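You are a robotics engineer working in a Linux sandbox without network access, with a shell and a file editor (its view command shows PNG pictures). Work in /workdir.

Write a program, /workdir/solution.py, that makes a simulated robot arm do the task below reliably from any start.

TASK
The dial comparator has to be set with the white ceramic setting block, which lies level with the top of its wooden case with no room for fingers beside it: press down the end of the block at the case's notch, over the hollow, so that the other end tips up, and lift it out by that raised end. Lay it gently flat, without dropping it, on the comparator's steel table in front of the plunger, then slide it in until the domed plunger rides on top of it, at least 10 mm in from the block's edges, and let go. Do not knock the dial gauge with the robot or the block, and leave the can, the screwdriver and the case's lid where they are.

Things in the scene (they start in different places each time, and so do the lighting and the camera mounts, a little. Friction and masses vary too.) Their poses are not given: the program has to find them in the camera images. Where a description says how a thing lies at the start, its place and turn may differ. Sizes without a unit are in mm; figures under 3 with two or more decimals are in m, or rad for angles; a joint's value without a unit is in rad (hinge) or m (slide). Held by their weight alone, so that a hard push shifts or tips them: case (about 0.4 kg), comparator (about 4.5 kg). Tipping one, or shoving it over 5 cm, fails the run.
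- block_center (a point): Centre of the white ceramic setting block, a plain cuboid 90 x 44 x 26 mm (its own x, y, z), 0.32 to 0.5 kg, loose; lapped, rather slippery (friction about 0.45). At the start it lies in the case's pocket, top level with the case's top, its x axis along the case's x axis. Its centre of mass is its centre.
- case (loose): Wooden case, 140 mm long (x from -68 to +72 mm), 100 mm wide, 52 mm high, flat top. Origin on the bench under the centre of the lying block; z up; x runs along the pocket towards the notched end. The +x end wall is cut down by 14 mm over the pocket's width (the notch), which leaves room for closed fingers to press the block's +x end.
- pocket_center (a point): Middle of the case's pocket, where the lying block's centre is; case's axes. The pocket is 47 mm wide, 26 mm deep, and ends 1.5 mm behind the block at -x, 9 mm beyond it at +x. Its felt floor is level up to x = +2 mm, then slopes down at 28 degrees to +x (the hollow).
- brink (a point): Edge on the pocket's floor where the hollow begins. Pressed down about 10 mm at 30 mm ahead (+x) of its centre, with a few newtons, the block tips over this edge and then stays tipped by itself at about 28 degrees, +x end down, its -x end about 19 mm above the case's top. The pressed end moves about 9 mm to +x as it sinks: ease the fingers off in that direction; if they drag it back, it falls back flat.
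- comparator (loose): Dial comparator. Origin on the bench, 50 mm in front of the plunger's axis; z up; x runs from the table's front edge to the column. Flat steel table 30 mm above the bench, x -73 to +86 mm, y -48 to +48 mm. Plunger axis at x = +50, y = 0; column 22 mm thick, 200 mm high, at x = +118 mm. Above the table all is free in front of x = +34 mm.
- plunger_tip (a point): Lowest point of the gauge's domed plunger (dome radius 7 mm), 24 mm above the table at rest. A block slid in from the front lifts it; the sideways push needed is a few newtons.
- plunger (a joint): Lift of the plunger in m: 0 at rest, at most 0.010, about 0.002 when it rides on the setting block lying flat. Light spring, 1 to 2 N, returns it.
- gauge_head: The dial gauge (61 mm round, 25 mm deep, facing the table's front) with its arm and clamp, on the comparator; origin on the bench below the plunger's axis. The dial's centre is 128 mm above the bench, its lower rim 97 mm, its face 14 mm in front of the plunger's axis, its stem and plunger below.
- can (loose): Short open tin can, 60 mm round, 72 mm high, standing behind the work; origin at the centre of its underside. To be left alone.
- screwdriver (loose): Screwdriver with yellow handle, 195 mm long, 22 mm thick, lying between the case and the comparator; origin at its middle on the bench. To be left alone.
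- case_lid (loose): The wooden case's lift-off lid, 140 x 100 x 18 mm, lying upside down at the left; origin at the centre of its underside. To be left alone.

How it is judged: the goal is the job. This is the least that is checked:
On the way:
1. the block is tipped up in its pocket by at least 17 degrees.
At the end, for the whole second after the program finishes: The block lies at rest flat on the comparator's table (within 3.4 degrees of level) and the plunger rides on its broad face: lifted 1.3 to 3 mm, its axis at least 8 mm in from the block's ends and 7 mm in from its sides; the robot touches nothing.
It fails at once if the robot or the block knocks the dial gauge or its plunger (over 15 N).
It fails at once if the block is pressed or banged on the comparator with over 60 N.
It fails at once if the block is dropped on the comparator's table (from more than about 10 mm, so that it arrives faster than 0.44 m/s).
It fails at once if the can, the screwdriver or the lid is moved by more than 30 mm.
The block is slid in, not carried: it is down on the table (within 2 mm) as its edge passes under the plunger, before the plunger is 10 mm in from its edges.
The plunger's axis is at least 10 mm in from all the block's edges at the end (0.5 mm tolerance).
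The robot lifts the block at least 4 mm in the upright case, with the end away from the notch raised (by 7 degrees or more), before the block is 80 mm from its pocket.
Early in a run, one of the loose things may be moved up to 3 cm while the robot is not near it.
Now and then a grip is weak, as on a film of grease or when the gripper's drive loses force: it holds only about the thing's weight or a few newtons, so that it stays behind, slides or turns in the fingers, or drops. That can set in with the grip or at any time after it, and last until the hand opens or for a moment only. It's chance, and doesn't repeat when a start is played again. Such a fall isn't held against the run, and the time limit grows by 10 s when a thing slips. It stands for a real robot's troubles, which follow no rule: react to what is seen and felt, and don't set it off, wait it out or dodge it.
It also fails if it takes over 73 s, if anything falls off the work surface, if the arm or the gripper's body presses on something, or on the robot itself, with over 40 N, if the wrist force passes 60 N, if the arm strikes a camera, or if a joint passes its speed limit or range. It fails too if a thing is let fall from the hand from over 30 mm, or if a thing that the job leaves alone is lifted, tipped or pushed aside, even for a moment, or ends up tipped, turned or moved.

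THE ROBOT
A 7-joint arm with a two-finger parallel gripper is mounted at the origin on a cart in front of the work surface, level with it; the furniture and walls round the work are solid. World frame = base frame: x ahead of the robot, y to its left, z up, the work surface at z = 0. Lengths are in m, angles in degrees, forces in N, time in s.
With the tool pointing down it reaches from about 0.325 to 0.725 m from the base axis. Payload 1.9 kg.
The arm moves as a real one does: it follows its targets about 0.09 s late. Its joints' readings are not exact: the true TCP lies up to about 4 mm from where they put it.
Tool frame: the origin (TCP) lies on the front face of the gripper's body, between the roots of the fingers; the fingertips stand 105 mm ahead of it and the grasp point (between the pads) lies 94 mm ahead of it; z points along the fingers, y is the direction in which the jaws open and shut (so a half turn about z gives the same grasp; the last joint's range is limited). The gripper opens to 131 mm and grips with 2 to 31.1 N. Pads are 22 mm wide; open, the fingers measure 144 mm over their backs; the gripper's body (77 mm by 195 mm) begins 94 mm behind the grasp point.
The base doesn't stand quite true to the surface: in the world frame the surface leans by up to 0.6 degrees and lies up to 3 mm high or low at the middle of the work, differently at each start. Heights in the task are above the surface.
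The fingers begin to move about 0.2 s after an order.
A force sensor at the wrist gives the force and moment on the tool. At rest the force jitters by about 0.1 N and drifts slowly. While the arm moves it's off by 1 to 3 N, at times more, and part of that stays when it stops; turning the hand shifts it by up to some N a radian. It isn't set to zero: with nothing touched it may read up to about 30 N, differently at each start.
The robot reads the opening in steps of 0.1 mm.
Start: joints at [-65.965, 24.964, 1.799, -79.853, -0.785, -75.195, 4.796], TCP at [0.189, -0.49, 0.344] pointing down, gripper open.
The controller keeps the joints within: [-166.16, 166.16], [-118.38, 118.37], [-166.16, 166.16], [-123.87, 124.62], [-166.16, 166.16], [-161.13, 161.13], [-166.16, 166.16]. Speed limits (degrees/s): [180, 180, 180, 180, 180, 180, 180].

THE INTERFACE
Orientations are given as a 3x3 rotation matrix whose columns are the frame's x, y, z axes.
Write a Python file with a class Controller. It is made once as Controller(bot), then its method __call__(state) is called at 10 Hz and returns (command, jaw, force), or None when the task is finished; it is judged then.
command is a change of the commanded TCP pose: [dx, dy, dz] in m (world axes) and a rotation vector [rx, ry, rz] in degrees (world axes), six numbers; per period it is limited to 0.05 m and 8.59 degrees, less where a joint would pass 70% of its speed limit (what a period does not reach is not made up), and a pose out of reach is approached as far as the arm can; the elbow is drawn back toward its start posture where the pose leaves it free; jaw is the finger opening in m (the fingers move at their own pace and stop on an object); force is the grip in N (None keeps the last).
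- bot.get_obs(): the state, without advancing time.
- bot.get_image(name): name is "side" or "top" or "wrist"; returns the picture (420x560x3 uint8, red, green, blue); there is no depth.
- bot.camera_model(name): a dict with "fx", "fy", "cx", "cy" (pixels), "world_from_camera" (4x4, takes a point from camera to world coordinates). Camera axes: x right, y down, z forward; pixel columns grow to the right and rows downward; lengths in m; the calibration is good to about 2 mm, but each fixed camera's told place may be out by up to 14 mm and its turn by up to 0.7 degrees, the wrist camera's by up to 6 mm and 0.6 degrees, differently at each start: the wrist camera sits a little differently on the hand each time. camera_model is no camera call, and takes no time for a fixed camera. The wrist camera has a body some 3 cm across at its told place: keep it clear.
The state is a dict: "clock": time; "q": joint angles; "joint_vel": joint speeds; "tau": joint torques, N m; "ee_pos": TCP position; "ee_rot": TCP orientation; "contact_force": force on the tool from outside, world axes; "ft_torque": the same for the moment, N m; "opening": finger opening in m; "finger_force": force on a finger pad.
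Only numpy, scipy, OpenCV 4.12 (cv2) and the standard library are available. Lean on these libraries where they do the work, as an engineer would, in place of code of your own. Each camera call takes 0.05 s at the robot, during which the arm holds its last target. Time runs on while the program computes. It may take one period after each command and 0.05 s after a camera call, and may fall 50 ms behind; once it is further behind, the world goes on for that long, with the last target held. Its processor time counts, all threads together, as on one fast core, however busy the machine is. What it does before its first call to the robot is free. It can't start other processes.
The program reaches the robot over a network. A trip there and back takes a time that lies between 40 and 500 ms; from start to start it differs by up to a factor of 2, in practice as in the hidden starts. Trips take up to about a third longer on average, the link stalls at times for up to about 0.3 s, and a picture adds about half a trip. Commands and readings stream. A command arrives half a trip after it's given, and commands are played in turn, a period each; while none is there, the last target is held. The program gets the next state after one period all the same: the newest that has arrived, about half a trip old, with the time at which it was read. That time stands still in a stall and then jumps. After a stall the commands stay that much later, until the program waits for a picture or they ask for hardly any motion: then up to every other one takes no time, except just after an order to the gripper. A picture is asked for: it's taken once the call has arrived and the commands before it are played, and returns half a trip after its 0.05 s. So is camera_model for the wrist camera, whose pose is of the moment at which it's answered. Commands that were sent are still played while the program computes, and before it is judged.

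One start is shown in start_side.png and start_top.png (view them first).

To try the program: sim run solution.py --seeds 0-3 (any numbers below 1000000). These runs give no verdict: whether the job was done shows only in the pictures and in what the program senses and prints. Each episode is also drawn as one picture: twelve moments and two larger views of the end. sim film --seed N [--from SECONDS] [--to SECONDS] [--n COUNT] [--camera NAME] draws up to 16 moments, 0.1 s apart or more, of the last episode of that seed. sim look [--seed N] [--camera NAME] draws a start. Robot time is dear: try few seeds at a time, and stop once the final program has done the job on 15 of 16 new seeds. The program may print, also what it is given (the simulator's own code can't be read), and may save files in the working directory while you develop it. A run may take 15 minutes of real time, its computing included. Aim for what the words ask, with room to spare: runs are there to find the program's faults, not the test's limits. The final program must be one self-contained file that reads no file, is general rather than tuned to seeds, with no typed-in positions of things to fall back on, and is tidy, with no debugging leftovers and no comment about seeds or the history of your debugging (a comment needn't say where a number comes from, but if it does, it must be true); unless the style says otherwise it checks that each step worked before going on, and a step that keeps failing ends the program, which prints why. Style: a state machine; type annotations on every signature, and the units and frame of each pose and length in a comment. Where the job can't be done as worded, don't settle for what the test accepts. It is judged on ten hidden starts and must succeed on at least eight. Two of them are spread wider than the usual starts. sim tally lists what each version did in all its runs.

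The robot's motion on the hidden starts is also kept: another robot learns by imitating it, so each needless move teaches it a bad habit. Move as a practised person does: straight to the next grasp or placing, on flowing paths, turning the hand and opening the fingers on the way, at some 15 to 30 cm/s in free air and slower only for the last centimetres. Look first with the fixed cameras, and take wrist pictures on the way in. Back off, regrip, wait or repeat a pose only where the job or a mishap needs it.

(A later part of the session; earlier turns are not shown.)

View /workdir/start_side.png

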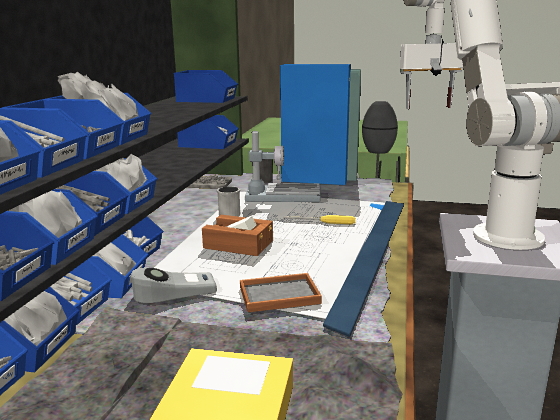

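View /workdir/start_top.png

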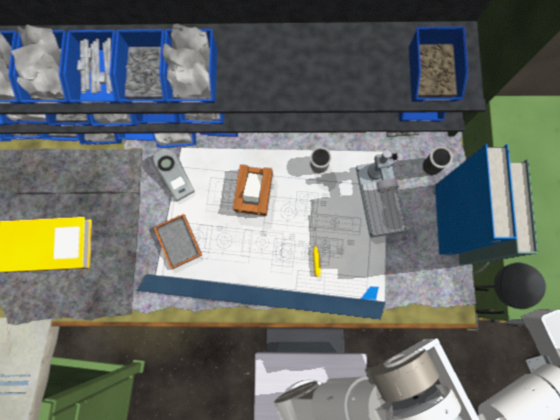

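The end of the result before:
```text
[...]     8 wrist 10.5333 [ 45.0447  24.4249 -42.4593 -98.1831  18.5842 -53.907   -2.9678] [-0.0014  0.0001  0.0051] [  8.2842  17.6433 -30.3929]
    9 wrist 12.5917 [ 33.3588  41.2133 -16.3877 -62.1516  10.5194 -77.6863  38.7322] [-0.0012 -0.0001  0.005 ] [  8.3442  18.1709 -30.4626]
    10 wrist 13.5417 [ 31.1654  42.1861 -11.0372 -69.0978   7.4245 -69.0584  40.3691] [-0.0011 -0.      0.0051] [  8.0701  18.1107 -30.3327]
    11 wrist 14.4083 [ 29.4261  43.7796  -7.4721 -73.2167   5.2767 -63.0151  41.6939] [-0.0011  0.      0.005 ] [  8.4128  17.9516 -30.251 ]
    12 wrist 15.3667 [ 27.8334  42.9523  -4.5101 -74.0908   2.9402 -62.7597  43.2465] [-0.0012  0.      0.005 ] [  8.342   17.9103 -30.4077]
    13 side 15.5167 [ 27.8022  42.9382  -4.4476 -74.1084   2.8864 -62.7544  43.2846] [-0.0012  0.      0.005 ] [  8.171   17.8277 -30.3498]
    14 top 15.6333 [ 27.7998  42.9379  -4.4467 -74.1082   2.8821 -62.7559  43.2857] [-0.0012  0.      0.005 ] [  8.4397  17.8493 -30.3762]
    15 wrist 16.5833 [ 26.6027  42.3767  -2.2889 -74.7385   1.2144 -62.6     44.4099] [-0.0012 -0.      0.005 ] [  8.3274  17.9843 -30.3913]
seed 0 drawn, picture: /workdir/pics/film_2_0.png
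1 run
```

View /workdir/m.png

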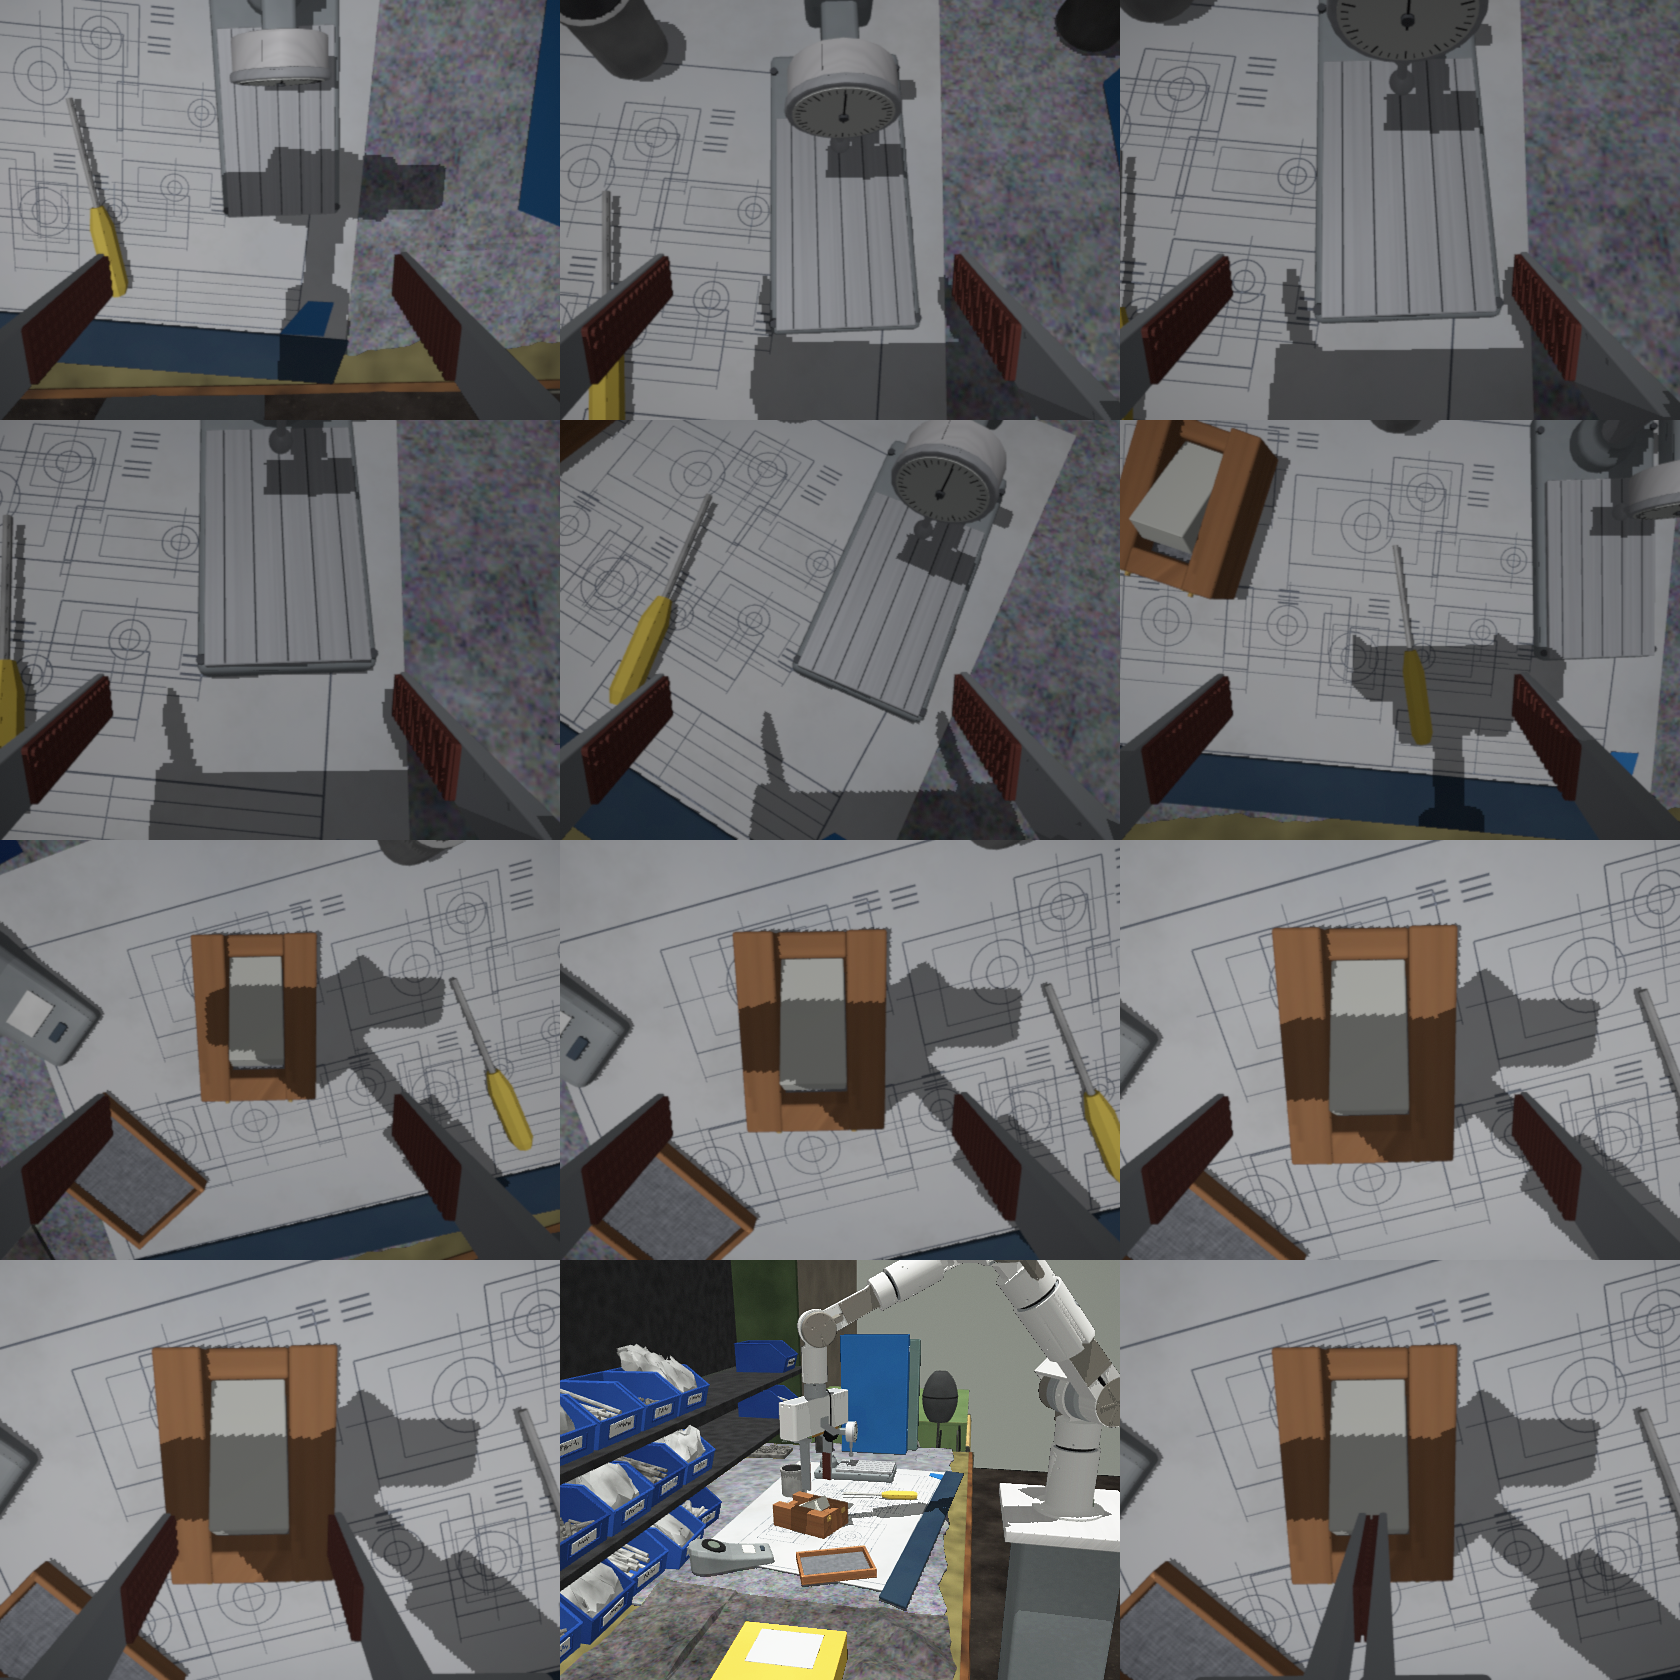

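```bash
cd /workdir; cat > kin.py <<'E'
import pickle,numpy as np
from scipy.spatial.transform import Rotation as Ro
from scipy.optimize import least_squares
np.set_printoptions(precision=4,suppress=True,linewidth=170)
log,pics=pickle.load(open('data/a0.pkl','rb'))
for l in log[:45]: print(round(l['clock'],2),l['ee_pos']-l['cp'],l['q'][1],l['contact_force'],l['ft_torque'],Ro.from_matrix(l['ee_rot']@l['cR'].T).as_rotvec(degrees=True))
import itertools
def fk(q,L,sg,o):
    R=np.eye(3);p=np.zeros(3)
    for i,ax in enumerate('zyzyzyz'):
        p=p+R@L[i];R=R@Ro.from_euler(ax,sg[i]*q[i],degrees=True).as_matrix()
    return p+R@L[7],R@Ro.from_euler('z',o,degrees=True).as_matrix()
best=min(((sum(np.abs(fk(l['q'],np.zeros((8,3)),sg,o)[1]-l['ee_rot']).sum() for l in log[::20]),sg,o) for sg in itertools.product([1,-1],repeat=7) for o in (0,90,180,270)))
print(best)
_,sg,o=best
def r(x): return np.r_[np.concatenate([fk(l['q'],x.reshape(8,3),sg,o)[0]-l['ee_pos'] for l in log[::3]]),1e-4*x]
s=least_squares(r,np.zeros(24));print(s.x.reshape(8,3),np.abs(s.fun).max())
E
python3 kin.py
```

```text
0.0 [0. 0. 0.] 25.483080293645436 [  9.2464  18.1227 -30.3778] [ 0.5839 -0.0258  0.1608] [0. 0. 0.]
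0.51 [-0.0009 -0.0016  0.    ] 25.48117175839725 [  9.1639  18.0379 -30.4739] [ 0.576  -0.0203  0.1656] [-0.0078 -0.0012 -0.3238]
0.61 [-0.0035 -0.0054  0.0005] 25.32753980566373 [  8.6971  17.9058 -30.4976] [ 0.5714 -0.015   0.1587] [-0.0911  0.0057 -1.0555]
0.71 [-0.0062 -0.0087  0.0023] 24.742711692722988 [  8.0699  17.575  -30.0129] [ 0.5728 -0.0066  0.1688] [-0.275  -0.0174 -1.7823]
0.81 [-0.0078 -0.0114  0.0034] 23.93447345071895 [  8.0307  17.7626 -30.5678] [ 0.578  -0.0118  0.1593] [-0.3829 -0.0792 -2.3515]
0.91 [-0.0092 -0.0137  0.0041] 22.95412632342245 [  8.8274  17.4504 -31.2422] [ 0.5599 -0.0139  0.157 ] [-0.452  -0.1252 -2.8505]
1.01 [-0.0104 -0.0158  0.0046] 21.83647529872464 [  9.6128  18.4085 -30.7401] [ 0.5691 -0.016   0.1469] [-0.4858 -0.1602 -3.2858]
1.11 [-0.0114 -0.0176  0.0048] 20.612058211418816 [  9.1089  18.4686 -30.4461] [ 0.5523 -0.0098  0.1519] [-0.5001 -0.1942 -3.6493]
1.21 [-0.0122 -0.019   0.0048] 19.313691363061473 [  9.9885  19.3246 -30.8454] [ 0.5378 -0.0198  0.1426] [-0.4975 -0.2283 -3.9445]
1.31 [-0.0128 -0.02    0.005 ] 17.963237049527482 [  6.9798  18.5157 -31.0655] [ 0.5221 -0.0238  0.1405] [-0.5003 -0.2685 -4.1659]
1.41 [-0.0132 -0.0206  0.0052] 16.60894126254907 [  8.407   19.2249 -31.1634] [ 0.5088 -0.0229  0.1322] [-0.4988 -0.3104 -4.3048]
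1.51 [-0.0134 -0.0209  0.0052] 15.298357225298313 [  9.6403  18.5818 -30.9285] [ 0.5022 -0.0295  0.1234] [-0.4906 -0.3485 -4.3601]
1.61 [-0.0134 -0.0208  0.0053] 14.048027491364659 [  8.7666  19.8107 -29.4409] [ 0.485  -0.0401  0.1202] [-0.4773 -0.3872 -4.3435]
1.71 [-0.0131 -0.0203  0.0055] 12.889306831112668 [  9.4374  18.5439 -30.6798] [ 0.4658 -0.0431  0.1153] [-0.4701 -0.4269 -4.2428]
1.81 [-0.0126 -0.0194  0.0056] 11.848557158839611 [  8.1599  18.7392 -31.325 ] [ 0.4526 -0.0486  0.0935] [-0.4577 -0.4657 -4.0613]
1.9 [-0.0127 -0.0194  0.0057] 11.01116214580472 [  9.2072  17.7356 -30.3581] [ 0.4364 -0.067   0.0893] [-0.4455 -0.4994 -4.0649]
2.01 [-0.011  -0.0164  0.0058] 10.178113950435373 [  9.2605  17.4673 -30.3797] [ 0.4386 -0.0639  0.0832] [-0.4329 -0.5336 -3.46  ]
2.11 [-0.0098 -0.0144  0.0058] 9.586308226295861 [  8.5331  18.3018 -30.0638] [ 0.4301 -0.0714  0.0706] [-0.4158 -0.5487 -3.0395]
2.21 [-0.0084 -0.0121  0.0054] 9.188003523529344 [  7.0915  17.8256 -30.2957] [ 0.4224 -0.0749  0.0649] [-0.3585 -0.5188 -2.5553]
2.31 [-0.0068 -0.0094  0.0052] 8.905150227869239 [  8.2545  18.9699 -29.376 ] [ 0.4142 -0.0909  0.0587] [-0.3276 -0.4974 -1.9867]
2.41 [-0.0049 -0.0063  0.005 ] 8.727119402262645 [  9.0149  18.075  -30.6759] [ 0.4053 -0.0939  0.051 ] [-0.3221 -0.4808 -1.3375]
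2.51 [-0.0025 -0.0025  0.005 ] 8.651463917986538 [  8.0593  17.6093 -31.1028] [ 0.41   -0.1143  0.0487] [-0.3197 -0.4764 -0.5292]
2.61 [-0.0033 -0.002   0.0056] 8.654880196826195 [  8.4126  17.7387 -30.6091] [ 0.3832 -0.104   0.0377] [-0.3229 -0.4644 -0.3872]
2.71 [-0.0075 -0.0052  0.0069] 8.715138401017319 [  8.0266  18.1439 -30.7482] [ 0.3894 -0.0854  0.0462] [-0.3342 -0.463  -0.9356]
2.81 [-0.0111 -0.0087  0.0079] 8.971262756203364 [  8.4617  17.713  -30.6443] [ 0.3786 -0.0778  0.0411] [-0.2995 -0.475  -1.5142]
2.91 [-0.0141 -0.0117  0.0087] 9.335788661580152 [  8.5523  17.2013 -30.5983] [ 0.3681 -0.0889  0.0348] [-0.2558 -0.4881 -2.0386]
3.01 [-0.0159 -0.0135  0.0094] 9.827273549721705 [  6.8003  16.2826 -30.1071] [ 0.3773 -0.1078  0.0278] [-0.2304 -0.4987 -2.3205]
3.1 [-0.0183 -0.0158  0.0101] 10.396746535915806 [  9.1257  18.9814 -29.7886] [ 0.3719 -0.1156  0.032 ] [-0.2152 -0.4984 -2.6854]
3.21 [-0.018  -0.0155  0.01  ] 11.219294313190646 [  7.7203  16.8738 -30.2687] [ 0.3621 -0.1181  0.0141] [-0.1906 -0.5023 -2.6378]
3.31 [-0.0182 -0.0156  0.01  ] 12.116592107514204 [  9.3497  16.5923 -30.532 ] [ 0.3626 -0.1386  0.006 ] [-0.1645 -0.4984 -2.6494]
3.41 [-0.0176 -0.015   0.0097] 13.118749895997492 [  7.2665  17.3022 -29.7132] [ 0.3589 -0.1416  0.0062] [-0.1344 -0.4926 -2.5557]
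3.51 [-0.0163 -0.0138  0.0092] 14.180641475196753 [  9.0661  18.2441 -31.3422] [ 0.3556 -0.1672  0.0015] [-0.1084 -0.4822 -2.3563]
3.6 [-0.0154 -0.013   0.0089] 15.142115711161809 [  7.5654  18.0534 -31.6591] [ 0.3435 -0.1695 -0.0065] [-0.103  -0.4875 -2.2132]
3.71 [-0.0118 -0.0096  0.0078] 16.20335564238008 [  8.1901  16.8558 -30.2555] [ 0.3494 -0.1907 -0.009 ] [-0.0921 -0.496  -1.6633]
3.81 [-0.0085 -0.0066  0.0068] 17.03424976403341 [  8.8372  17.5407 -30.7435] [ 0.3458 -0.1956 -0.0115] [-0.0855 -0.5003 -1.1535]
3.91 [-0.0043 -0.0026  0.0056] 17.64557852164998 [  8.9325  17.8364 -30.7993] [ 0.3405 -0.199  -0.0164] [-0.0721 -0.5121 -0.5223]
4.01 [-0.0015  0.0001  0.0048] 17.969789145515634 [  8.1984  18.2792 -30.441 ] [ 0.3518 -0.1971 -0.0191] [-0.0968 -0.5163 -0.0615]
4.11 [-0.0013 -0.0002  0.0049] 18.0801816873913 [  8.155   17.7974 -30.3018] [ 0.3506 -0.1829 -0.0242] [-0.1509 -0.5252 -0.0526]
4.21 [-0.0013 -0.0003  0.0051] 18.14802479804124 [  8.1664  17.7819 -30.334 ] [ 0.3452 -0.189  -0.025 ] [-0.1468 -0.5552 -0.0669]
4.47 [ 0.0008 -0.      0.0084] 18.262204856018197 [  7.7691  18.3784 -30.5279] [ 0.3509 -0.1426 -0.018 ] [-0.1155  0.5732 -0.0369]
4.57 [ 0.0048 -0.      0.0144] 17.98111528676497 [  8.6358  18.0273 -30.3716] [ 0.3454 -0.1345 -0.0115] [-0.0844  2.7387 -0.0107]
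4.67 [0.0077 0.0001 0.0204] 16.911878898127156 [  8.3151  16.5957 -30.4534] [ 0.3399 -0.0623  0.0233] [-0.0732  4.5554  0.0124]
4.77 [0.009  0.0001 0.0248] 15.384213818003357 [  7.0485  16.1305 -29.7819] [0.3209 0.0456 0.0656] [-0.0609  5.5941  0.042 ]
4.86 [0.0096 0.0005 0.0281] 14.030500945795124 [  9.0398  16.6222 -30.554 ] [0.29   0.167  0.0988] [-0.0419  6.2263  0.1067]
4.96 [0.0084 0.0012 0.0272] 12.980011297810528 [  8.7819  17.4563 -29.9728] [0.2726 0.3037 0.1501] [0.0183 5.605  0.211 ]
(np.float64(9.438508460045403e-15), (1, 1, 1, -1, 1, -1, 1), 180)
[[-0.      0.      0.1409]
 [ 0.      0.0415  0.1409]
 [-0.      0.0415  0.2131]
 [ 0.     -0.0372  0.2131]
 [-0.     -0.0372  0.1763]
 [-0.     -0.0233  0.1763]
 [ 0.     -0.0233  0.1168]
 [-0.     -0.      0.1168]] 2.1311000038486907e-05
```

```bash
cd /workdir; cat > rect.py <<'E'
import pickle,numpy as np,cv2
log,pics=pickle.load(open('data/a0.pkl','rb'))
def rect(im,m,c,z,r=.16,res=.0005):
    K=np.array([[m['fx'],0,m['cx']],[0,m['fy'],m['cy']],[0,0,1]]);T=np.linalg.inv(m['world_from_camera'])
    A=np.array([[0,-res,c[0]+r],[-res,0,c[1]+r],[0,0,z],[0,0,1]]);n=int(2*r/res)
    return cv2.warpPerspective(im,K@T[:3]@A,(n,n),flags=cv2.INTER_CUBIC|cv2.WARP_INVERSE_MAP)
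o=[rect(pics[i][1],pics[i][2],(.53,-.135),.03) for i in (0,4,8)]
o=[o[0],cv2.convertScaleAbs(o[1],alpha=1.6),cv2.convertScaleAbs(o[2],alpha=1.6)]
f=[cv2.resize(cv2.convertScaleAbs(pics[i][1][230:420,a:a+213],alpha=2.5),None,fx=3,fy=3,interpolation=cv2.INTER_CUBIC) for i,a in ((12,100),(12,280),(11,0))]
f=np.hstack(f);f=np.pad(f,((0,0),(0,1920-f.shape[1]),(0,0)))
cv2.imwrite('m.png',np.vstack([np.hstack(o),f])[...,::-1])
E
python3 rect.py
```

View /workdir/m.png

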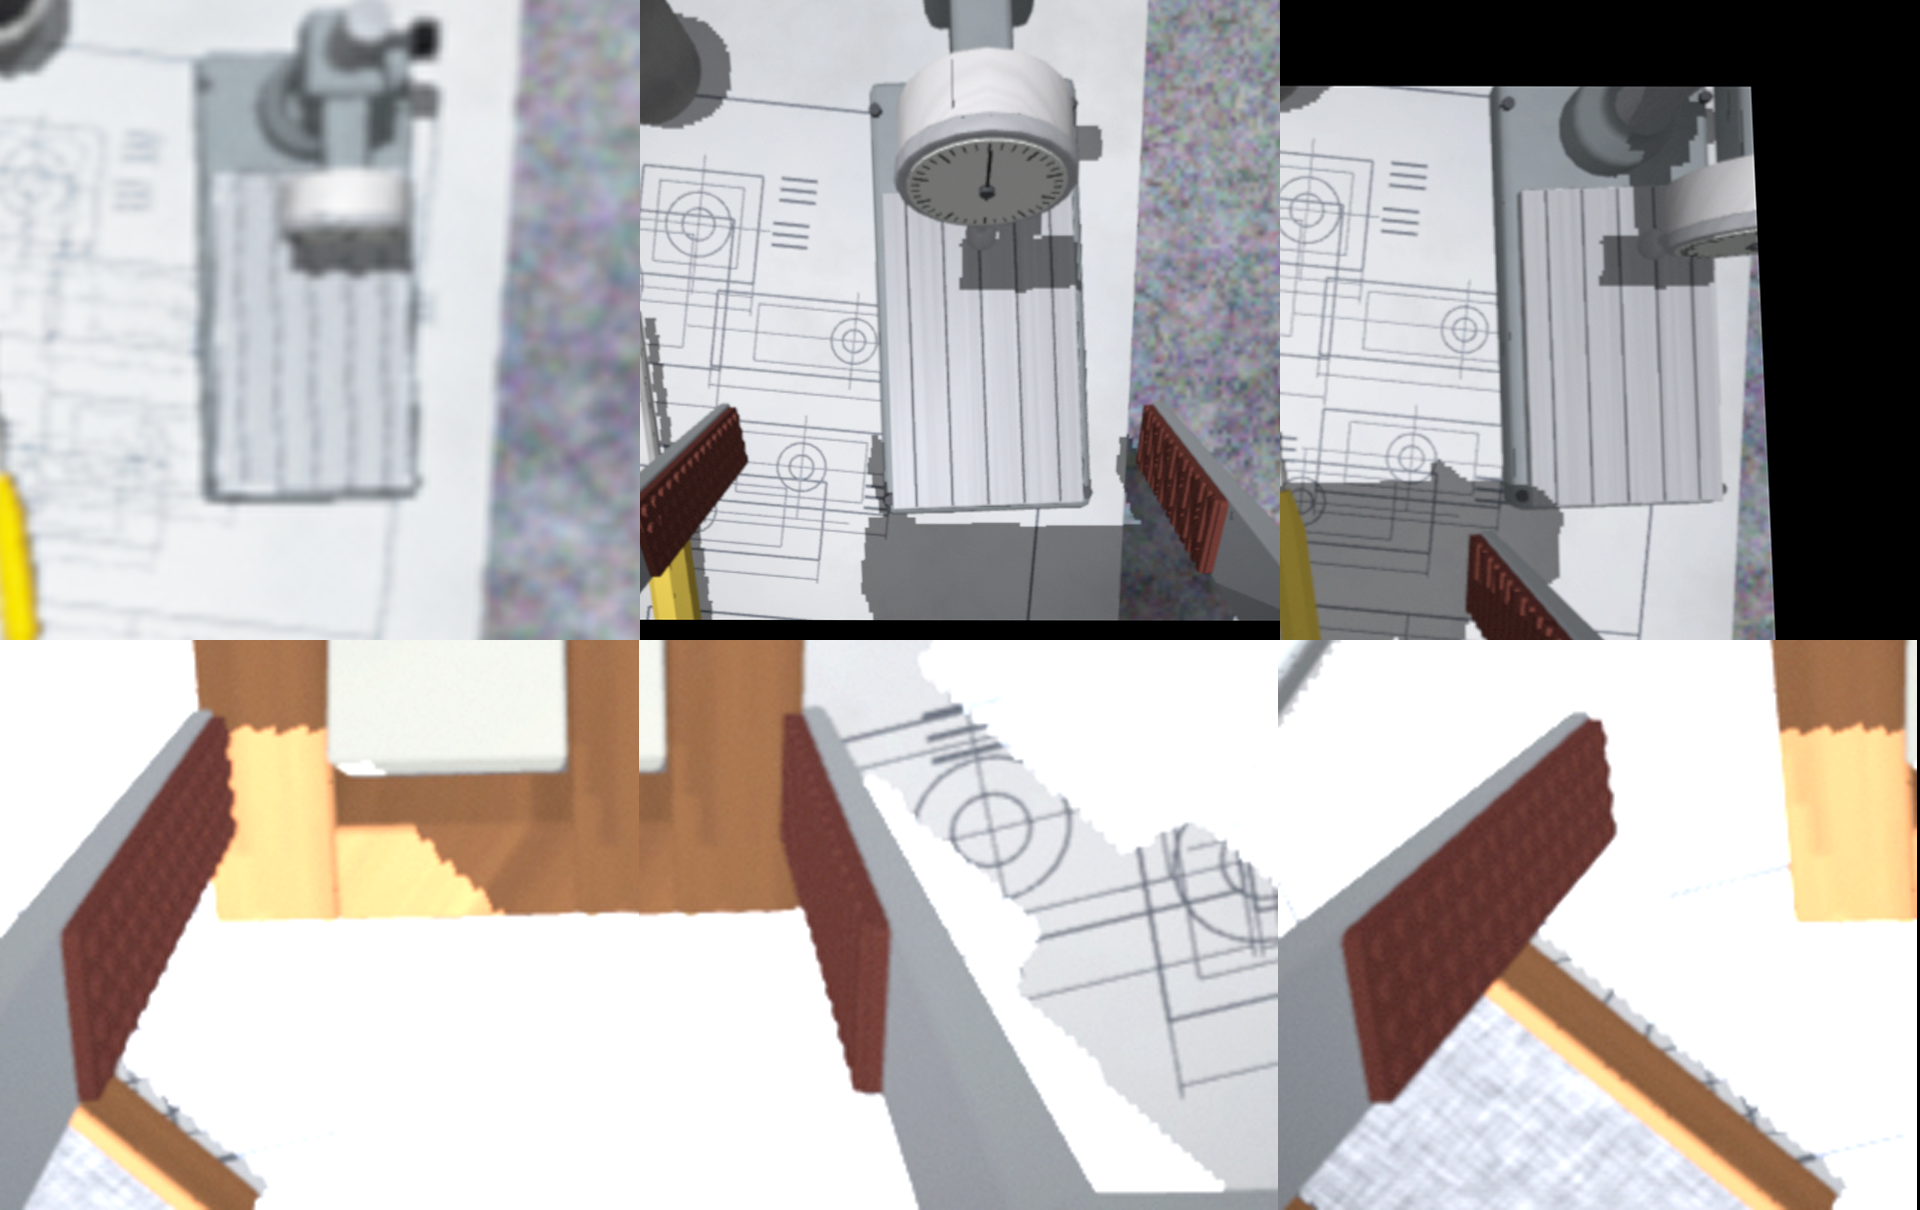

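```bash
cd /workdir; cat > part_vision.py <<'E'
from __future__ import annotations

import itertools
from dataclasses import dataclass
from enum import Enum, auto
from functools import cached_property
from typing import Any, Callable, Generator, Optional, Sequence

import cv2
import numpy as np
from scipy.interpolate import BPoly
from scipy.spatial.transform import Rotation

Array = np.ndarray

# ---------------------------------------------------------------- shapes (m)
BLOCK_HALF = np.array([0.045, 0.022, 0.013])  # m, block frame (origin at its centre)
CASE_LOW = np.array([-0.068, -0.050, 0.0])  # m, case frame
CASE_HIGH = np.array([0.072, 0.050, 0.052])  # m, case frame
BRINK = np.array([0.002, 0.0, 0.026])  # m, case frame
HOLLOW_SLOPE = 28.0  # degrees
TABLE_Z = 0.030  # m, comparator frame
TABLE_X = (-0.073, 0.086)  # m, comparator frame
TABLE_HALF_Y = 0.048  # m, comparator frame
GROOVES_Y = (-0.036, -0.018, 0.0, 0.018, 0.036)  # m, comparator frame
FOOT_X = (-0.077, 0.140)  # m, comparator frame: the plate under the table
FOOT_HALF_Y = 0.054  # m, comparator frame
PLUNGER_X = 0.050  # m, comparator frame
FINGER_LENGTH = 0.105  # m, from the TCP to the fingertips along tool z
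PAD_SIZE = np.array([0.022, 0.0025, 0.050])  # m, tool axes
WORK_CENTRE = np.array([0.55, 0.0, 0.0])  # m, world: middle of the searched part of the bench
WORK_HALF = (0.20, 0.45)  # m, world x and y: half size of that part


# ---------------------------------------------------------------- poses
def pose(xyz: Sequence[float] = (0, 0, 0), yaw: float = 0.0, pitch: float = 0.0, roll: float = 0.0) -> Array:
    """4x4 pose from a place (m) and turns (degrees); positive pitch lowers the +x end."""
    out = np.eye(4)
    out[:3, :3] = Rotation.from_euler("ZYX", [yaw, pitch, roll], degrees=True).as_matrix()
    out[:3, 3] = xyz
    return out


def nudge(step: Array) -> Array:
    """4x4 pose from a shift (m) and a rotation vector (rad)."""
    out = np.eye(4)
    out[:3, :3] = cv2.Rodrigues(step[3:])[0]
    out[:3, 3] = step[:3]
    return out


def inv(frame: Array) -> Array:
    return np.linalg.inv(frame)


def apply(frame: Array, points: Any) -> Array:
    """Points (m) given in `frame`, expressed in its parent frame."""
    return np.asarray(points, float) @ frame[:3, :3].T + frame[:3, 3]


def yaw_of(frame: Array) -> float:
    """Heading (degrees) about z, read from the y axis so that pitch doesn't disturb it."""
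    return float(np.degrees(np.arctan2(-frame[0, 1], frame[1, 1])))


def pitch_of(frame: Array) -> float:
    """Degrees by which the frame's +x end hangs down."""
    return float(np.degrees(np.arctan2(-frame[2, 0], frame[2, 2])))


def corners(low: Array, high: Array) -> Array:
    """The eight corners (m) of a box, in the frame of `low` and `high`."""
    return np.array(list(itertools.product(*zip(low, high))))


def block_in_pocket(tilt: float) -> Array:
    """Block pose (m, case frame) when it is tipped `tilt` degrees over the brink."""
    return pose(BRINK, pitch=tilt) @ pose((-BRINK[0], 0, BLOCK_HALF[2]))


# ---------------------------------------------------------------- pictures
def sample(image: Array, uv: Array) -> Array:
    """Bilinear samples at a 2-D array of pixel places; zero outside the picture."""
    return cv2.remap(image, uv.astype(np.float32), None, cv2.INTER_LINEAR)


class View:
    """A picture with its camera; `camera` is the camera's pose (m, world)."""

    def __init__(self, image: Array, model: dict[str, Any], camera: Array) -> None:
        self.image = image
        self.camera = camera
        self.matrix = np.array([[model["fx"], 0, model["cx"]], [0, model["fy"], model["cy"]], [0, 0, 1]])
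        self.clear = np.ones(image.shape[:2], np.float32)  # 0 where something known is in the way

    @cached_property
    def channels(self) -> tuple[Array, Array, Array, Array]:
        """Red, green, blue and their sum."""
        red, green, blue = cv2.split(cv2.GaussianBlur(self.image.astype(np.float32), (0, 0), 0.6))
        return red, green, blue, red + green + blue + 12.0

    @cached_property
    def light(self) -> Array:
        return np.log(self.channels[3])

    @cached_property
    def warmth(self) -> Array:
        """Yellow against blue, which shadows leave much as it is."""
        red, green, blue, total = self.channels
        return (red + green - 2 * blue) / total

    @cached_property
    def rubber(self) -> Array:
        """1 on the red finger pads, 0 elsewhere."""
        red, green, blue, total = self.channels
        return np.clip(((red - 2 * green + blue) / total - 0.06) / 0.10, 0, 1)

    @cached_property
    def wood(self) -> Array:
        """1 on orange wood, 0 on grey, white and yellow things."""
        red, green, blue, total = self.channels
        return np.clip(np.minimum(red - green, 2 * (green - blue)) / total / 0.11, 0, 1)

    def project(self, points: Array) -> Array:
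        """Pixel places of points (m, world)."""
        seen = apply(inv(self.camera), points) @ self.matrix.T
        return seen[..., :2] / np.maximum(seen[..., 2:], 1e-3)

    def hide(self, points: Array, margin: int = 4) -> None:
        """Ignore the pixels within `margin` of the convex hull of points (m, world)."""
        hull = cv2.convexHull(np.clip(self.project(points), -4000, 4000).astype(np.int32))
        cv2.fillConvexPoly(self.clear, hull, 0.0)
        cv2.polylines(self.clear, [hull], True, 0.0, 2 * margin)

    def flatten(self, image: Array, plane: Array, half: tuple[int, int], cell: float) -> Array:
        """`image` on the xy plane of `plane` (m, world): rows along x, columns along y, `cell` m each."""
        grid = np.array([[0, cell, -half[0] * cell], [cell, 0, -half[1] * cell], [0, 0, 0], [0, 0, 1]])
        warp = self.matrix @ (inv(self.camera) @ plane)[:3] @ grid
        size = (2 * half[1] + 1, 2 * half[0] + 1)
        return cv2.warpPerspective(image, warp, size, flags=cv2.INTER_LINEAR | cv2.WARP_INVERSE_MAP)


# ---------------------------------------------------------------- fitting outlines
def box_edges(low: Array, high: Array, count: int) -> tuple[Array, Array, Array]:
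    """Points (m, box frame) on a box's edges, with the outward normals of the two faces meeting at each."""
    points, first, second = [], [], []
    for axis, side_a, side_b in itertools.product(range(3), (-1, 1), (-1, 1)):
        a, b = np.eye(3)[(axis + 1) % 3] * side_a, np.eye(3)[(axis + 2) % 3] * side_b
        number = max(2, round(count * (high - low)[axis] / max(high - low)))
        for share in (np.arange(number) + 0.5) / number * 1.8 - 0.9:
            points.append((low + high) / 2 + (high - low) / 2 * (a + b + share * np.eye(3)[axis]))
            first.append(a)
            second.append(b)
    return np.array(points), np.array(first), np.array(second)


def outline(view: View, frame: Array, low: Array, high: Array, count: int) -> tuple[Array, Array]:
    """Points on the silhouette of a box at `frame` (m, world) and their edges' directions (box frame)."""
    points, first, second = box_edges(low, high, count)
    sight = apply(inv(frame), view.camera[:3, 3]) - points
    sees_first, sees_second = (sight * first).sum(1) > 0, (sight * second).sum(1) > 0
    along = np.cross(first, second) * np.where(sees_first, 1, -1)[:, None]
    keep = sees_first != sees_second
    return points[keep], along[keep]


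def normals(view: View, points: Array, along: Array) -> tuple[Array, Array]:
    """Pixel places of edge points (m, world) and the unit normals there, outward on a silhouette."""
    uv = view.project(points)
    step = view.project(points + 0.001 * along) - uv
    step /= np.linalg.norm(step, axis=-1, keepdims=True) + 1e-9
    return uv, np.stack([-step[..., 1], step[..., 0]], axis=-1)


def falling(image: Array) -> Callable[[Array, Array], Array]:
    """Edge detector: how much `image` drops along the normal at each pixel place."""
    def response(uv: Array, normal: Array) -> Array:
        return sample(image, uv - normal) - sample(image, uv + normal)
    return response


def snap(view: View, frame: Array, points: Array, along: Array, response: Callable[[Array, Array], Array],
         floor: float, spread: Sequence[float], reaches: Sequence[int]) -> tuple[Array, float]:
    """Refine `frame` (m, world) so that its edge points (m, own frame) fall on edges stronger than `floor`.

    `spread` is the prior's deviation along and about the frame's own axes (m, degrees); `reaches` are the
    search distances (pixels) of the rounds. Also returns the share of visible points that found their edge.
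    """
    sigma = np.r_[spread[:3], np.radians(spread[3:])]
    state, share = np.zeros(6), 0.0
    for reach in reaches:
        now = frame @ nudge(state * sigma)
        world = apply(now, points)
        uv, normal = normals(view, world, along @ now[:3, :3].T)
        offsets = np.arange(-reach, reach + 0.1, 0.5)
        line = uv[:, None] + offsets[:, None] * normal[:, None]
        clear = sample(view.clear, line) > 0.99
        strength = response(line, normal[:, None]) * clear
        best = np.argmax(strength * (1 - 0.5 * (offsets / reach) ** 2), axis=1)
        peak = np.clip(strength - 0.6 * strength[np.arange(len(uv)), best, None], 0, None)
        peak *= np.abs(offsets - offsets[best, None]) <= 1.5
        miss = (peak @ offsets) / (peak.sum(1) + 1e-9)
        found = strength[np.arange(len(uv)), best] > floor
        slope = np.stack([((view.project(apply(now @ nudge(1e-2 * row * sigma), points)) - uv) * normal).sum(1)
                          for row in np.eye(6)], axis=1) / 1e-2
        step = np.zeros(6)
        for width in (reach, reach / 2, reach / 4):
            weight = found / (1 + ((miss - slope @ step) / max(width, 0.7)) ** 2) ** 2
            step = np.linalg.solve(slope.T * weight @ slope + np.eye(6), slope.T * weight @ miss - state)
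        state += step
        visible = clear[:, len(offsets) // 2]
        share = float((found & visible & (np.abs(miss - slope @ step) < 1.3)).sum() / max(visible.sum(), 12))
    return frame @ nudge(state * sigma), share


def pad_boxes(opening: float) -> list[tuple[Array, Array]]:
    """Low and high corners (m, tool frame) of the two pads at a jaw opening (m)."""
    return [(np.array([-PAD_SIZE[0] / 2, y, FINGER_LENGTH - PAD_SIZE[2]]),
             np.array([PAD_SIZE[0] / 2, y + PAD_SIZE[1], FINGER_LENGTH]))
            for y in (opening / 2, -opening / 2 - PAD_SIZE[1])]


def calibrate_mount(view: View, tool: Array, opening: float) -> tuple[Array, float]:
    """The wrist camera's pose (m, tool frame) that puts the pads where they are seen, and the fit's share."""
    edges = [outline(view, tool, low, high, 16) for low, high in pad_boxes(opening)]
    points, along = (np.vstack(part) for part in zip(*edges))
    in_camera = inv(view.camera) @ tool
    seen, share = snap(view, view.camera, apply(in_camera, points), along @ in_camera[:3, :3].T,
                       falling(view.rubber), 0.2, (0.004,) * 3 + (0.1,) * 3, (22, 14, 8, 4, 3))
    return inv(tool) @ view.camera @ inv(seen) @ view.camera, share


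# ---------------------------------------------------------------- finding the case and the comparator
def box_mean(image: Array, cell: float, x: tuple[float, float], y: tuple[float, float]) -> Array:
    """For each cell of a flattened picture, the mean over the rectangle `x` by `y` (m) measured from it."""
    size = (round((y[1] - y[0]) / cell) | 1, round((x[1] - x[0]) / cell) | 1)
    return shifted(cv2.blur(image, size, borderType=cv2.BORDER_CONSTANT), cell, sum(x) / 2, sum(y) / 2)


def shifted(image: Array, cell: float, x: float, y: float) -> Array:
    """For each cell of a flattened picture, the value at (`x`, `y`) m from it."""
    move = np.array([[1, 0, -y / cell], [0, 1, -x / cell]])
    return cv2.warpAffine(image, move, image.shape[::-1], flags=cv2.INTER_NEAREST)


def sweep(score: Callable[[Array, tuple[int, int]], Array], centre: Array, half: tuple[float, float],
          yaws: Array, cell: float, size: float) -> tuple[Array, float]:
    """The best scoring upright pose (m, world) within `half` (m) of `centre` (m, world), and its score.

    `score` rates every cell of a plane for a thing that reaches `size` m from its origin.
    """
    best, best_value = np.eye(4), -np.inf
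    for yaw in yaws:
        plane = pose(centre, yaw)
        extent = np.abs(plane[:2, :2].T) @ half + size
        cells = (int(extent[0] / cell), int(extent[1] / cell))
        area = apply(inv(plane), centre + corners(-np.r_[half, 0], np.r_[half, 0]))[:, 1::-1] / cell + cells[::-1]
        values = score(plane, cells)
        mask = cv2.fillConvexPoly(np.zeros(values.shape, np.uint8), cv2.convexHull(area.astype(np.int32)), 1)
        _, value, _, (column, row) = cv2.minMaxLoc(values, mask)
        if value > best_value:
            best, best_value = plane @ pose(((row - cells[0]) * cell, (column - cells[1]) * cell, 0)), value
    return best, best_value


def find_case(view: View, centre: Array, half: tuple[float, float], yaws: Array) -> Optional[Array]:
    """Pose (m, world) of the case, a broad ring of wood, within `half` (m) of `centre` (m, world)."""
    cell = 0.004  # m

    def score(plane: Array, cells: tuple[int, int]) -> Array:
        wood = view.flatten(view.wood, plane @ pose((0, 0, CASE_HIGH[2])), cells, cell)
        return (2.4 * box_mean(wood, cell, (-0.068, 0.072), (-0.050, 0.050))
                - 0.6 * box_mean(wood, cell, (-0.044, 0.048), (-0.022, 0.022))
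                - 1.4 * box_mean(wood, cell, (-0.084, 0.088), (-0.066, 0.066)))

    case, value = sweep(score, centre, half, yaws, cell, 0.09)
    if value < 0.3:
        return None
    points, along = outline(view, case, CASE_LOW, CASE_HIGH, 24)
    case, share = snap(view, case, points, along, falling(view.wood), 0.15,
                       (0.01, 0.01, 0.004, 0.1, 0.1, 5), (10, 6, 3, 3))
    return case if share > 0.45 else None


def find_comparator(view: View, centre: Array, half: tuple[float, float], yaws: Array,
                    cell: float) -> tuple[Array, float]:
    """Pose (m, world) and score of the best match to the table's grooves and rim, on `cell` m cells."""
    light = np.where(view.clear > 0, view.light, np.nan).astype(np.float32)
    gap = max(cell, 0.002)  # m, from a line to the ground it is compared with

    def score(plane: Array, cells: tuple[int, int]) -> Array:
        flat = view.flatten(light, plane @ pose((0, 0, TABLE_Z)), cells, cell)
        flat[flat < 2.0] = np.nan
        left, right, ahead, behind = (shifted(flat, cell, x, y) - flat
                                      for x, y in ((0, gap), (0, -gap), (gap, 0), (-gap, 0)))
        lengthwise, crosswise, line = (cv2.patchNaNs(np.clip(image, low, 1), 0) for image, low in (
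            (np.maximum(left, right) / 0.2, 0), (np.maximum(ahead, behind) / 0.2, 0), ((left + right) / 0.12, -1)))
        lines = box_mean(line, cell, (TABLE_X[0], 0.04), (0, 0))
        total = sum(shifted(lines, cell, 0, y) for y in GROOVES_Y) * 0.4
        sides = box_mean(lengthwise - 0.5 * crosswise, cell, FOOT_X, (-0.002, 0.002))
        rim = (TABLE_HALF_Y + FOOT_HALF_Y) / 2
        total += (shifted(sides, cell, 0, rim) + shifted(sides, cell, 0, -rim)) * 0.5
        ends = box_mean(crosswise - 0.5 * lengthwise, cell, (0, 0), (-TABLE_HALF_Y, TABLE_HALF_Y))
        return total + 0.6 * shifted(ends, cell, TABLE_X[0] - 0.002, 0) + 0.3 * shifted(ends, cell, FOOT_X[1], 0)

    return sweep(score, centre, half, yaws, cell, 0.14)
E
cat > tv.py <<'E'
from part_vision import *
import pickle,time,glob,sys
cv2.setNumThreads(1)
np.set_printoptions(precision=4,suppress=True,linewidth=170)
def draw(im,v,T,lo,hi,col):
    c=corners(lo,hi);uv=v.project(apply(T,c))
    for i in range(8):
        for j in (1,2,4):
            if not i&j: cv2.line(im,tuple((uv[i]*16).astype(int).tolist()),tuple((uv[i|j]*16).astype(int).tolist()),col,1,cv2.LINE_AA,4)
TL=np.array([-.073,-.048,.03]);TH=np.array([.086,.048,.03])
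if __name__=='__main__':
    log,pics=pickle.load(open('data/a0.pkl','rb'))
    m=pics[0][2];o=[]
    for s in range(int(sys.argv[1]),int(sys.argv[1])+24):
        im=cv2.imread(f'looks/top_{s}.png');v=View(im[...,::-1],m,m['world_from_camera'])
        t=time.time();c=find_case(v,WORK_CENTRE,WORK_HALF,np.arange(-60,61,10));t1=time.time()
        k,val=find_comparator(v,WORK_CENTRE,WORK_HALF,np.arange(-60,61,3),.003);t2=time.time()
        print(s,c[:3,3] if c is not None else None,round(yaw_of(c)) if c is not None else None,k[:3,3],round(yaw_of(k)),round(val,2),round(t1-t,3),round(t2-t1,3))
        if c is not None: draw(im,v,c,CASE_LOW,CASE_HIGH,(0,255,0))
        draw(im,v,k,TL,TH,(0,0,255));o.append(im[120:320,130:450])
    cv2.imwrite('m.png',np.vstack([np.hstack(o[6*k:6*k+6]) for k in range(4)]))
E
python3 tv.py 0; cat > tw.py <<'E'
from tv import *
import part_vision as pv
log,pics=pickle.load(open('data/a0.pkl','rb'))
def tool(o):
    T=np.eye(4);T[:3,:3]=o['ee_rot'];T[:3,3]=o['ee_pos'];return T
for L in (.044,.047,.05,.053,.056):
  for th in (.002,.003):
    pv.PAD_SIZE[1:]=th,L;r=[]
    for i in (2,4,9,12):
        _,im,m,o=pics[i];v=View(im,m,m['world_from_camera']);M,sh=calibrate_mount(v,tool(o),o['opening'])
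        r+=list((M[:3,3]-(inv(tool(o))@v.camera)[:3,3])*1e3)+[sh]
    print(L,th,np.round(r,2))
E
python3 tw.py
```

View /workdir/m.png

```text
0 [ 0.5887  0.2174 -0.0055] -20 [ 0.5148 -0.131   0.    ] 3 1.82 0.029 0.274
1 [ 0.6094 -0.1514 -0.0041] 19 [0.565 0.162 0.   ] 0 1.82 0.024 0.278
2 [ 0.6285  0.229  -0.0033] -13 [ 0.6014 -0.1765  0.    ] -12 1.96 0.023 0.381
3 [ 0.577  -0.2209 -0.0044] 2 [0.5509 0.1236 0.    ] -6 1.86 0.026 0.263
4 [ 0.5961  0.21   -0.0054] -13 [ 0.5897 -0.1069  0.    ] -15 1.58 0.025 0.295
5 [ 0.4485 -0.2304 -0.0052] -6 [0.5746 0.1797 0.    ] -42 1.6 0.026 0.287
6 [ 0.5579  0.2067 -0.0035] -5 [ 0.5434 -0.0627  0.    ] -6 1.49 0.037 0.367
7 [ 0.5787 -0.1244 -0.0042] -11 [0.6083 0.1952 0.    ] -3 1.78 0.028 0.277
8 [ 0.5433  0.2335 -0.002 ] 17 [ 0.544 -0.192  0.   ] 0 1.98 0.026 0.272
9 [ 0.522  -0.1239 -0.0048] 6 [0.6074 0.1258 0.    ] -12 1.73 0.026 0.315
10 [ 0.6073  0.113  -0.0029] -11 [ 0.5172 -0.1665  0.    ] -3 1.83 0.028 0.298
11 [ 0.5876  0.1093 -0.0045] -19 [ 0.4392 -0.2508  0.    ] -6 2.02 0.026 0.278
12 [ 0.5053 -0.2521 -0.0041] -15 [0.5175 0.2143 0.    ] -33 1.45 0.028 0.283
13 [ 0.548  -0.0983 -0.0047] -10 [0.6058 0.1155 0.    ] -15 1.58 0.029 0.306
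14 [ 0.6049 -0.06   -0.0052] 14 [0.5925 0.2283 0.    ] 18 2.08 0.027 0.316
15 [ 0.6102  0.1202 -0.0044] -21 [ 0.5244 -0.241   0.    ] 9 1.71 0.033 0.402
16 [ 0.61   -0.2013 -0.0036] -8 [0.6141 0.2178 0.    ] 27 1.65 0.042 0.427
17 [ 0.6786  0.1387 -0.0023] -4 [ 0.5561 -0.2588  0.    ] 6 1.66 0.045 0.446
18 [ 0.5997 -0.1687 -0.0024] -23 [0.5129 0.2308 0.    ] 18 2.0 0.042 0.435
19 [ 0.5675 -0.1419 -0.0029] -19 [0.5783 0.2188 0.    ] 15 1.95 0.042 0.452
20 [ 0.5188 -0.2576 -0.0029] 5 [0.5429 0.1413 0.    ] 24 1.68 0.045 0.422
21 [ 0.639   0.2409 -0.0019] -16 [ 0.508 -0.093  0.   ] 0 1.94 0.034 0.395
22 [ 0.5981 -0.1242 -0.0025] 3 [0.5019 0.0818 0.    ] 12 1.42 0.041 0.415
23 [ 0.685   0.2633 -0.0044] -16 [ 0.5634 -0.0689  0.    ] -9 1.89 0.043 0.376
0.044 0.002 [ 3.27 -1.26  5.6   0.36  3.22 -1.33  5.8   0.37  4.04 -1.95  5.71  0.48  3.73 -2.09  6.25  0.51]
0.044 0.003 [ 4.63 -1.35  5.24  0.36  5.   -1.78  4.87  0.45  5.08 -1.86  4.55  0.45  5.56 -1.84  5.17  0.43]
0.047 0.002 [ 3.01 -1.11  5.23  0.49  2.89 -1.1   5.61  0.48  4.   -1.95  5.57  0.45  3.73 -2.14  6.91  0.47]
0.047 0.003 [ 5.24 -1.89  4.74  0.41  5.   -1.79  4.95  0.43  5.09 -1.89  4.53  0.44  5.54 -1.86  3.81  0.42]
0.05 0.002 [ 3.27 -1.31  5.52  0.36  2.82 -1.09  5.57  0.51  3.9  -1.9   4.92  0.47  3.71 -2.17  7.19  0.47]
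0.05 0.003 [ 4.52 -1.35  4.95  0.34  5.   -1.83  4.84  0.43  5.06 -1.93  4.38  0.45  5.51 -1.91  5.74  0.45]
0.053 0.002 [ 3.48 -1.52  5.8   0.35  3.14 -1.38  5.75  0.37  4.04 -2.05  5.54  0.44  3.68 -2.26  9.59  0.48]
0.053 0.003 [ 5.21 -1.89  4.12  0.43  5.   -1.87  4.31  0.43  5.07 -1.95  4.32  0.46  5.37 -2.03 10.64  0.45]
0.056 0.002 [ 4.19 -2.2   6.88  0.5   3.89 -2.07  6.34  0.49  4.02 -2.26  6.7   0.47  3.11 -1.99  9.43  0.36]
0.056 0.003 [ 4.66 -1.76  9.5   0.38  3.52 -0.81  8.15  0.41  4.54 -1.76  9.68  0.35  5.31 -1.92  7.88  0.53]
```

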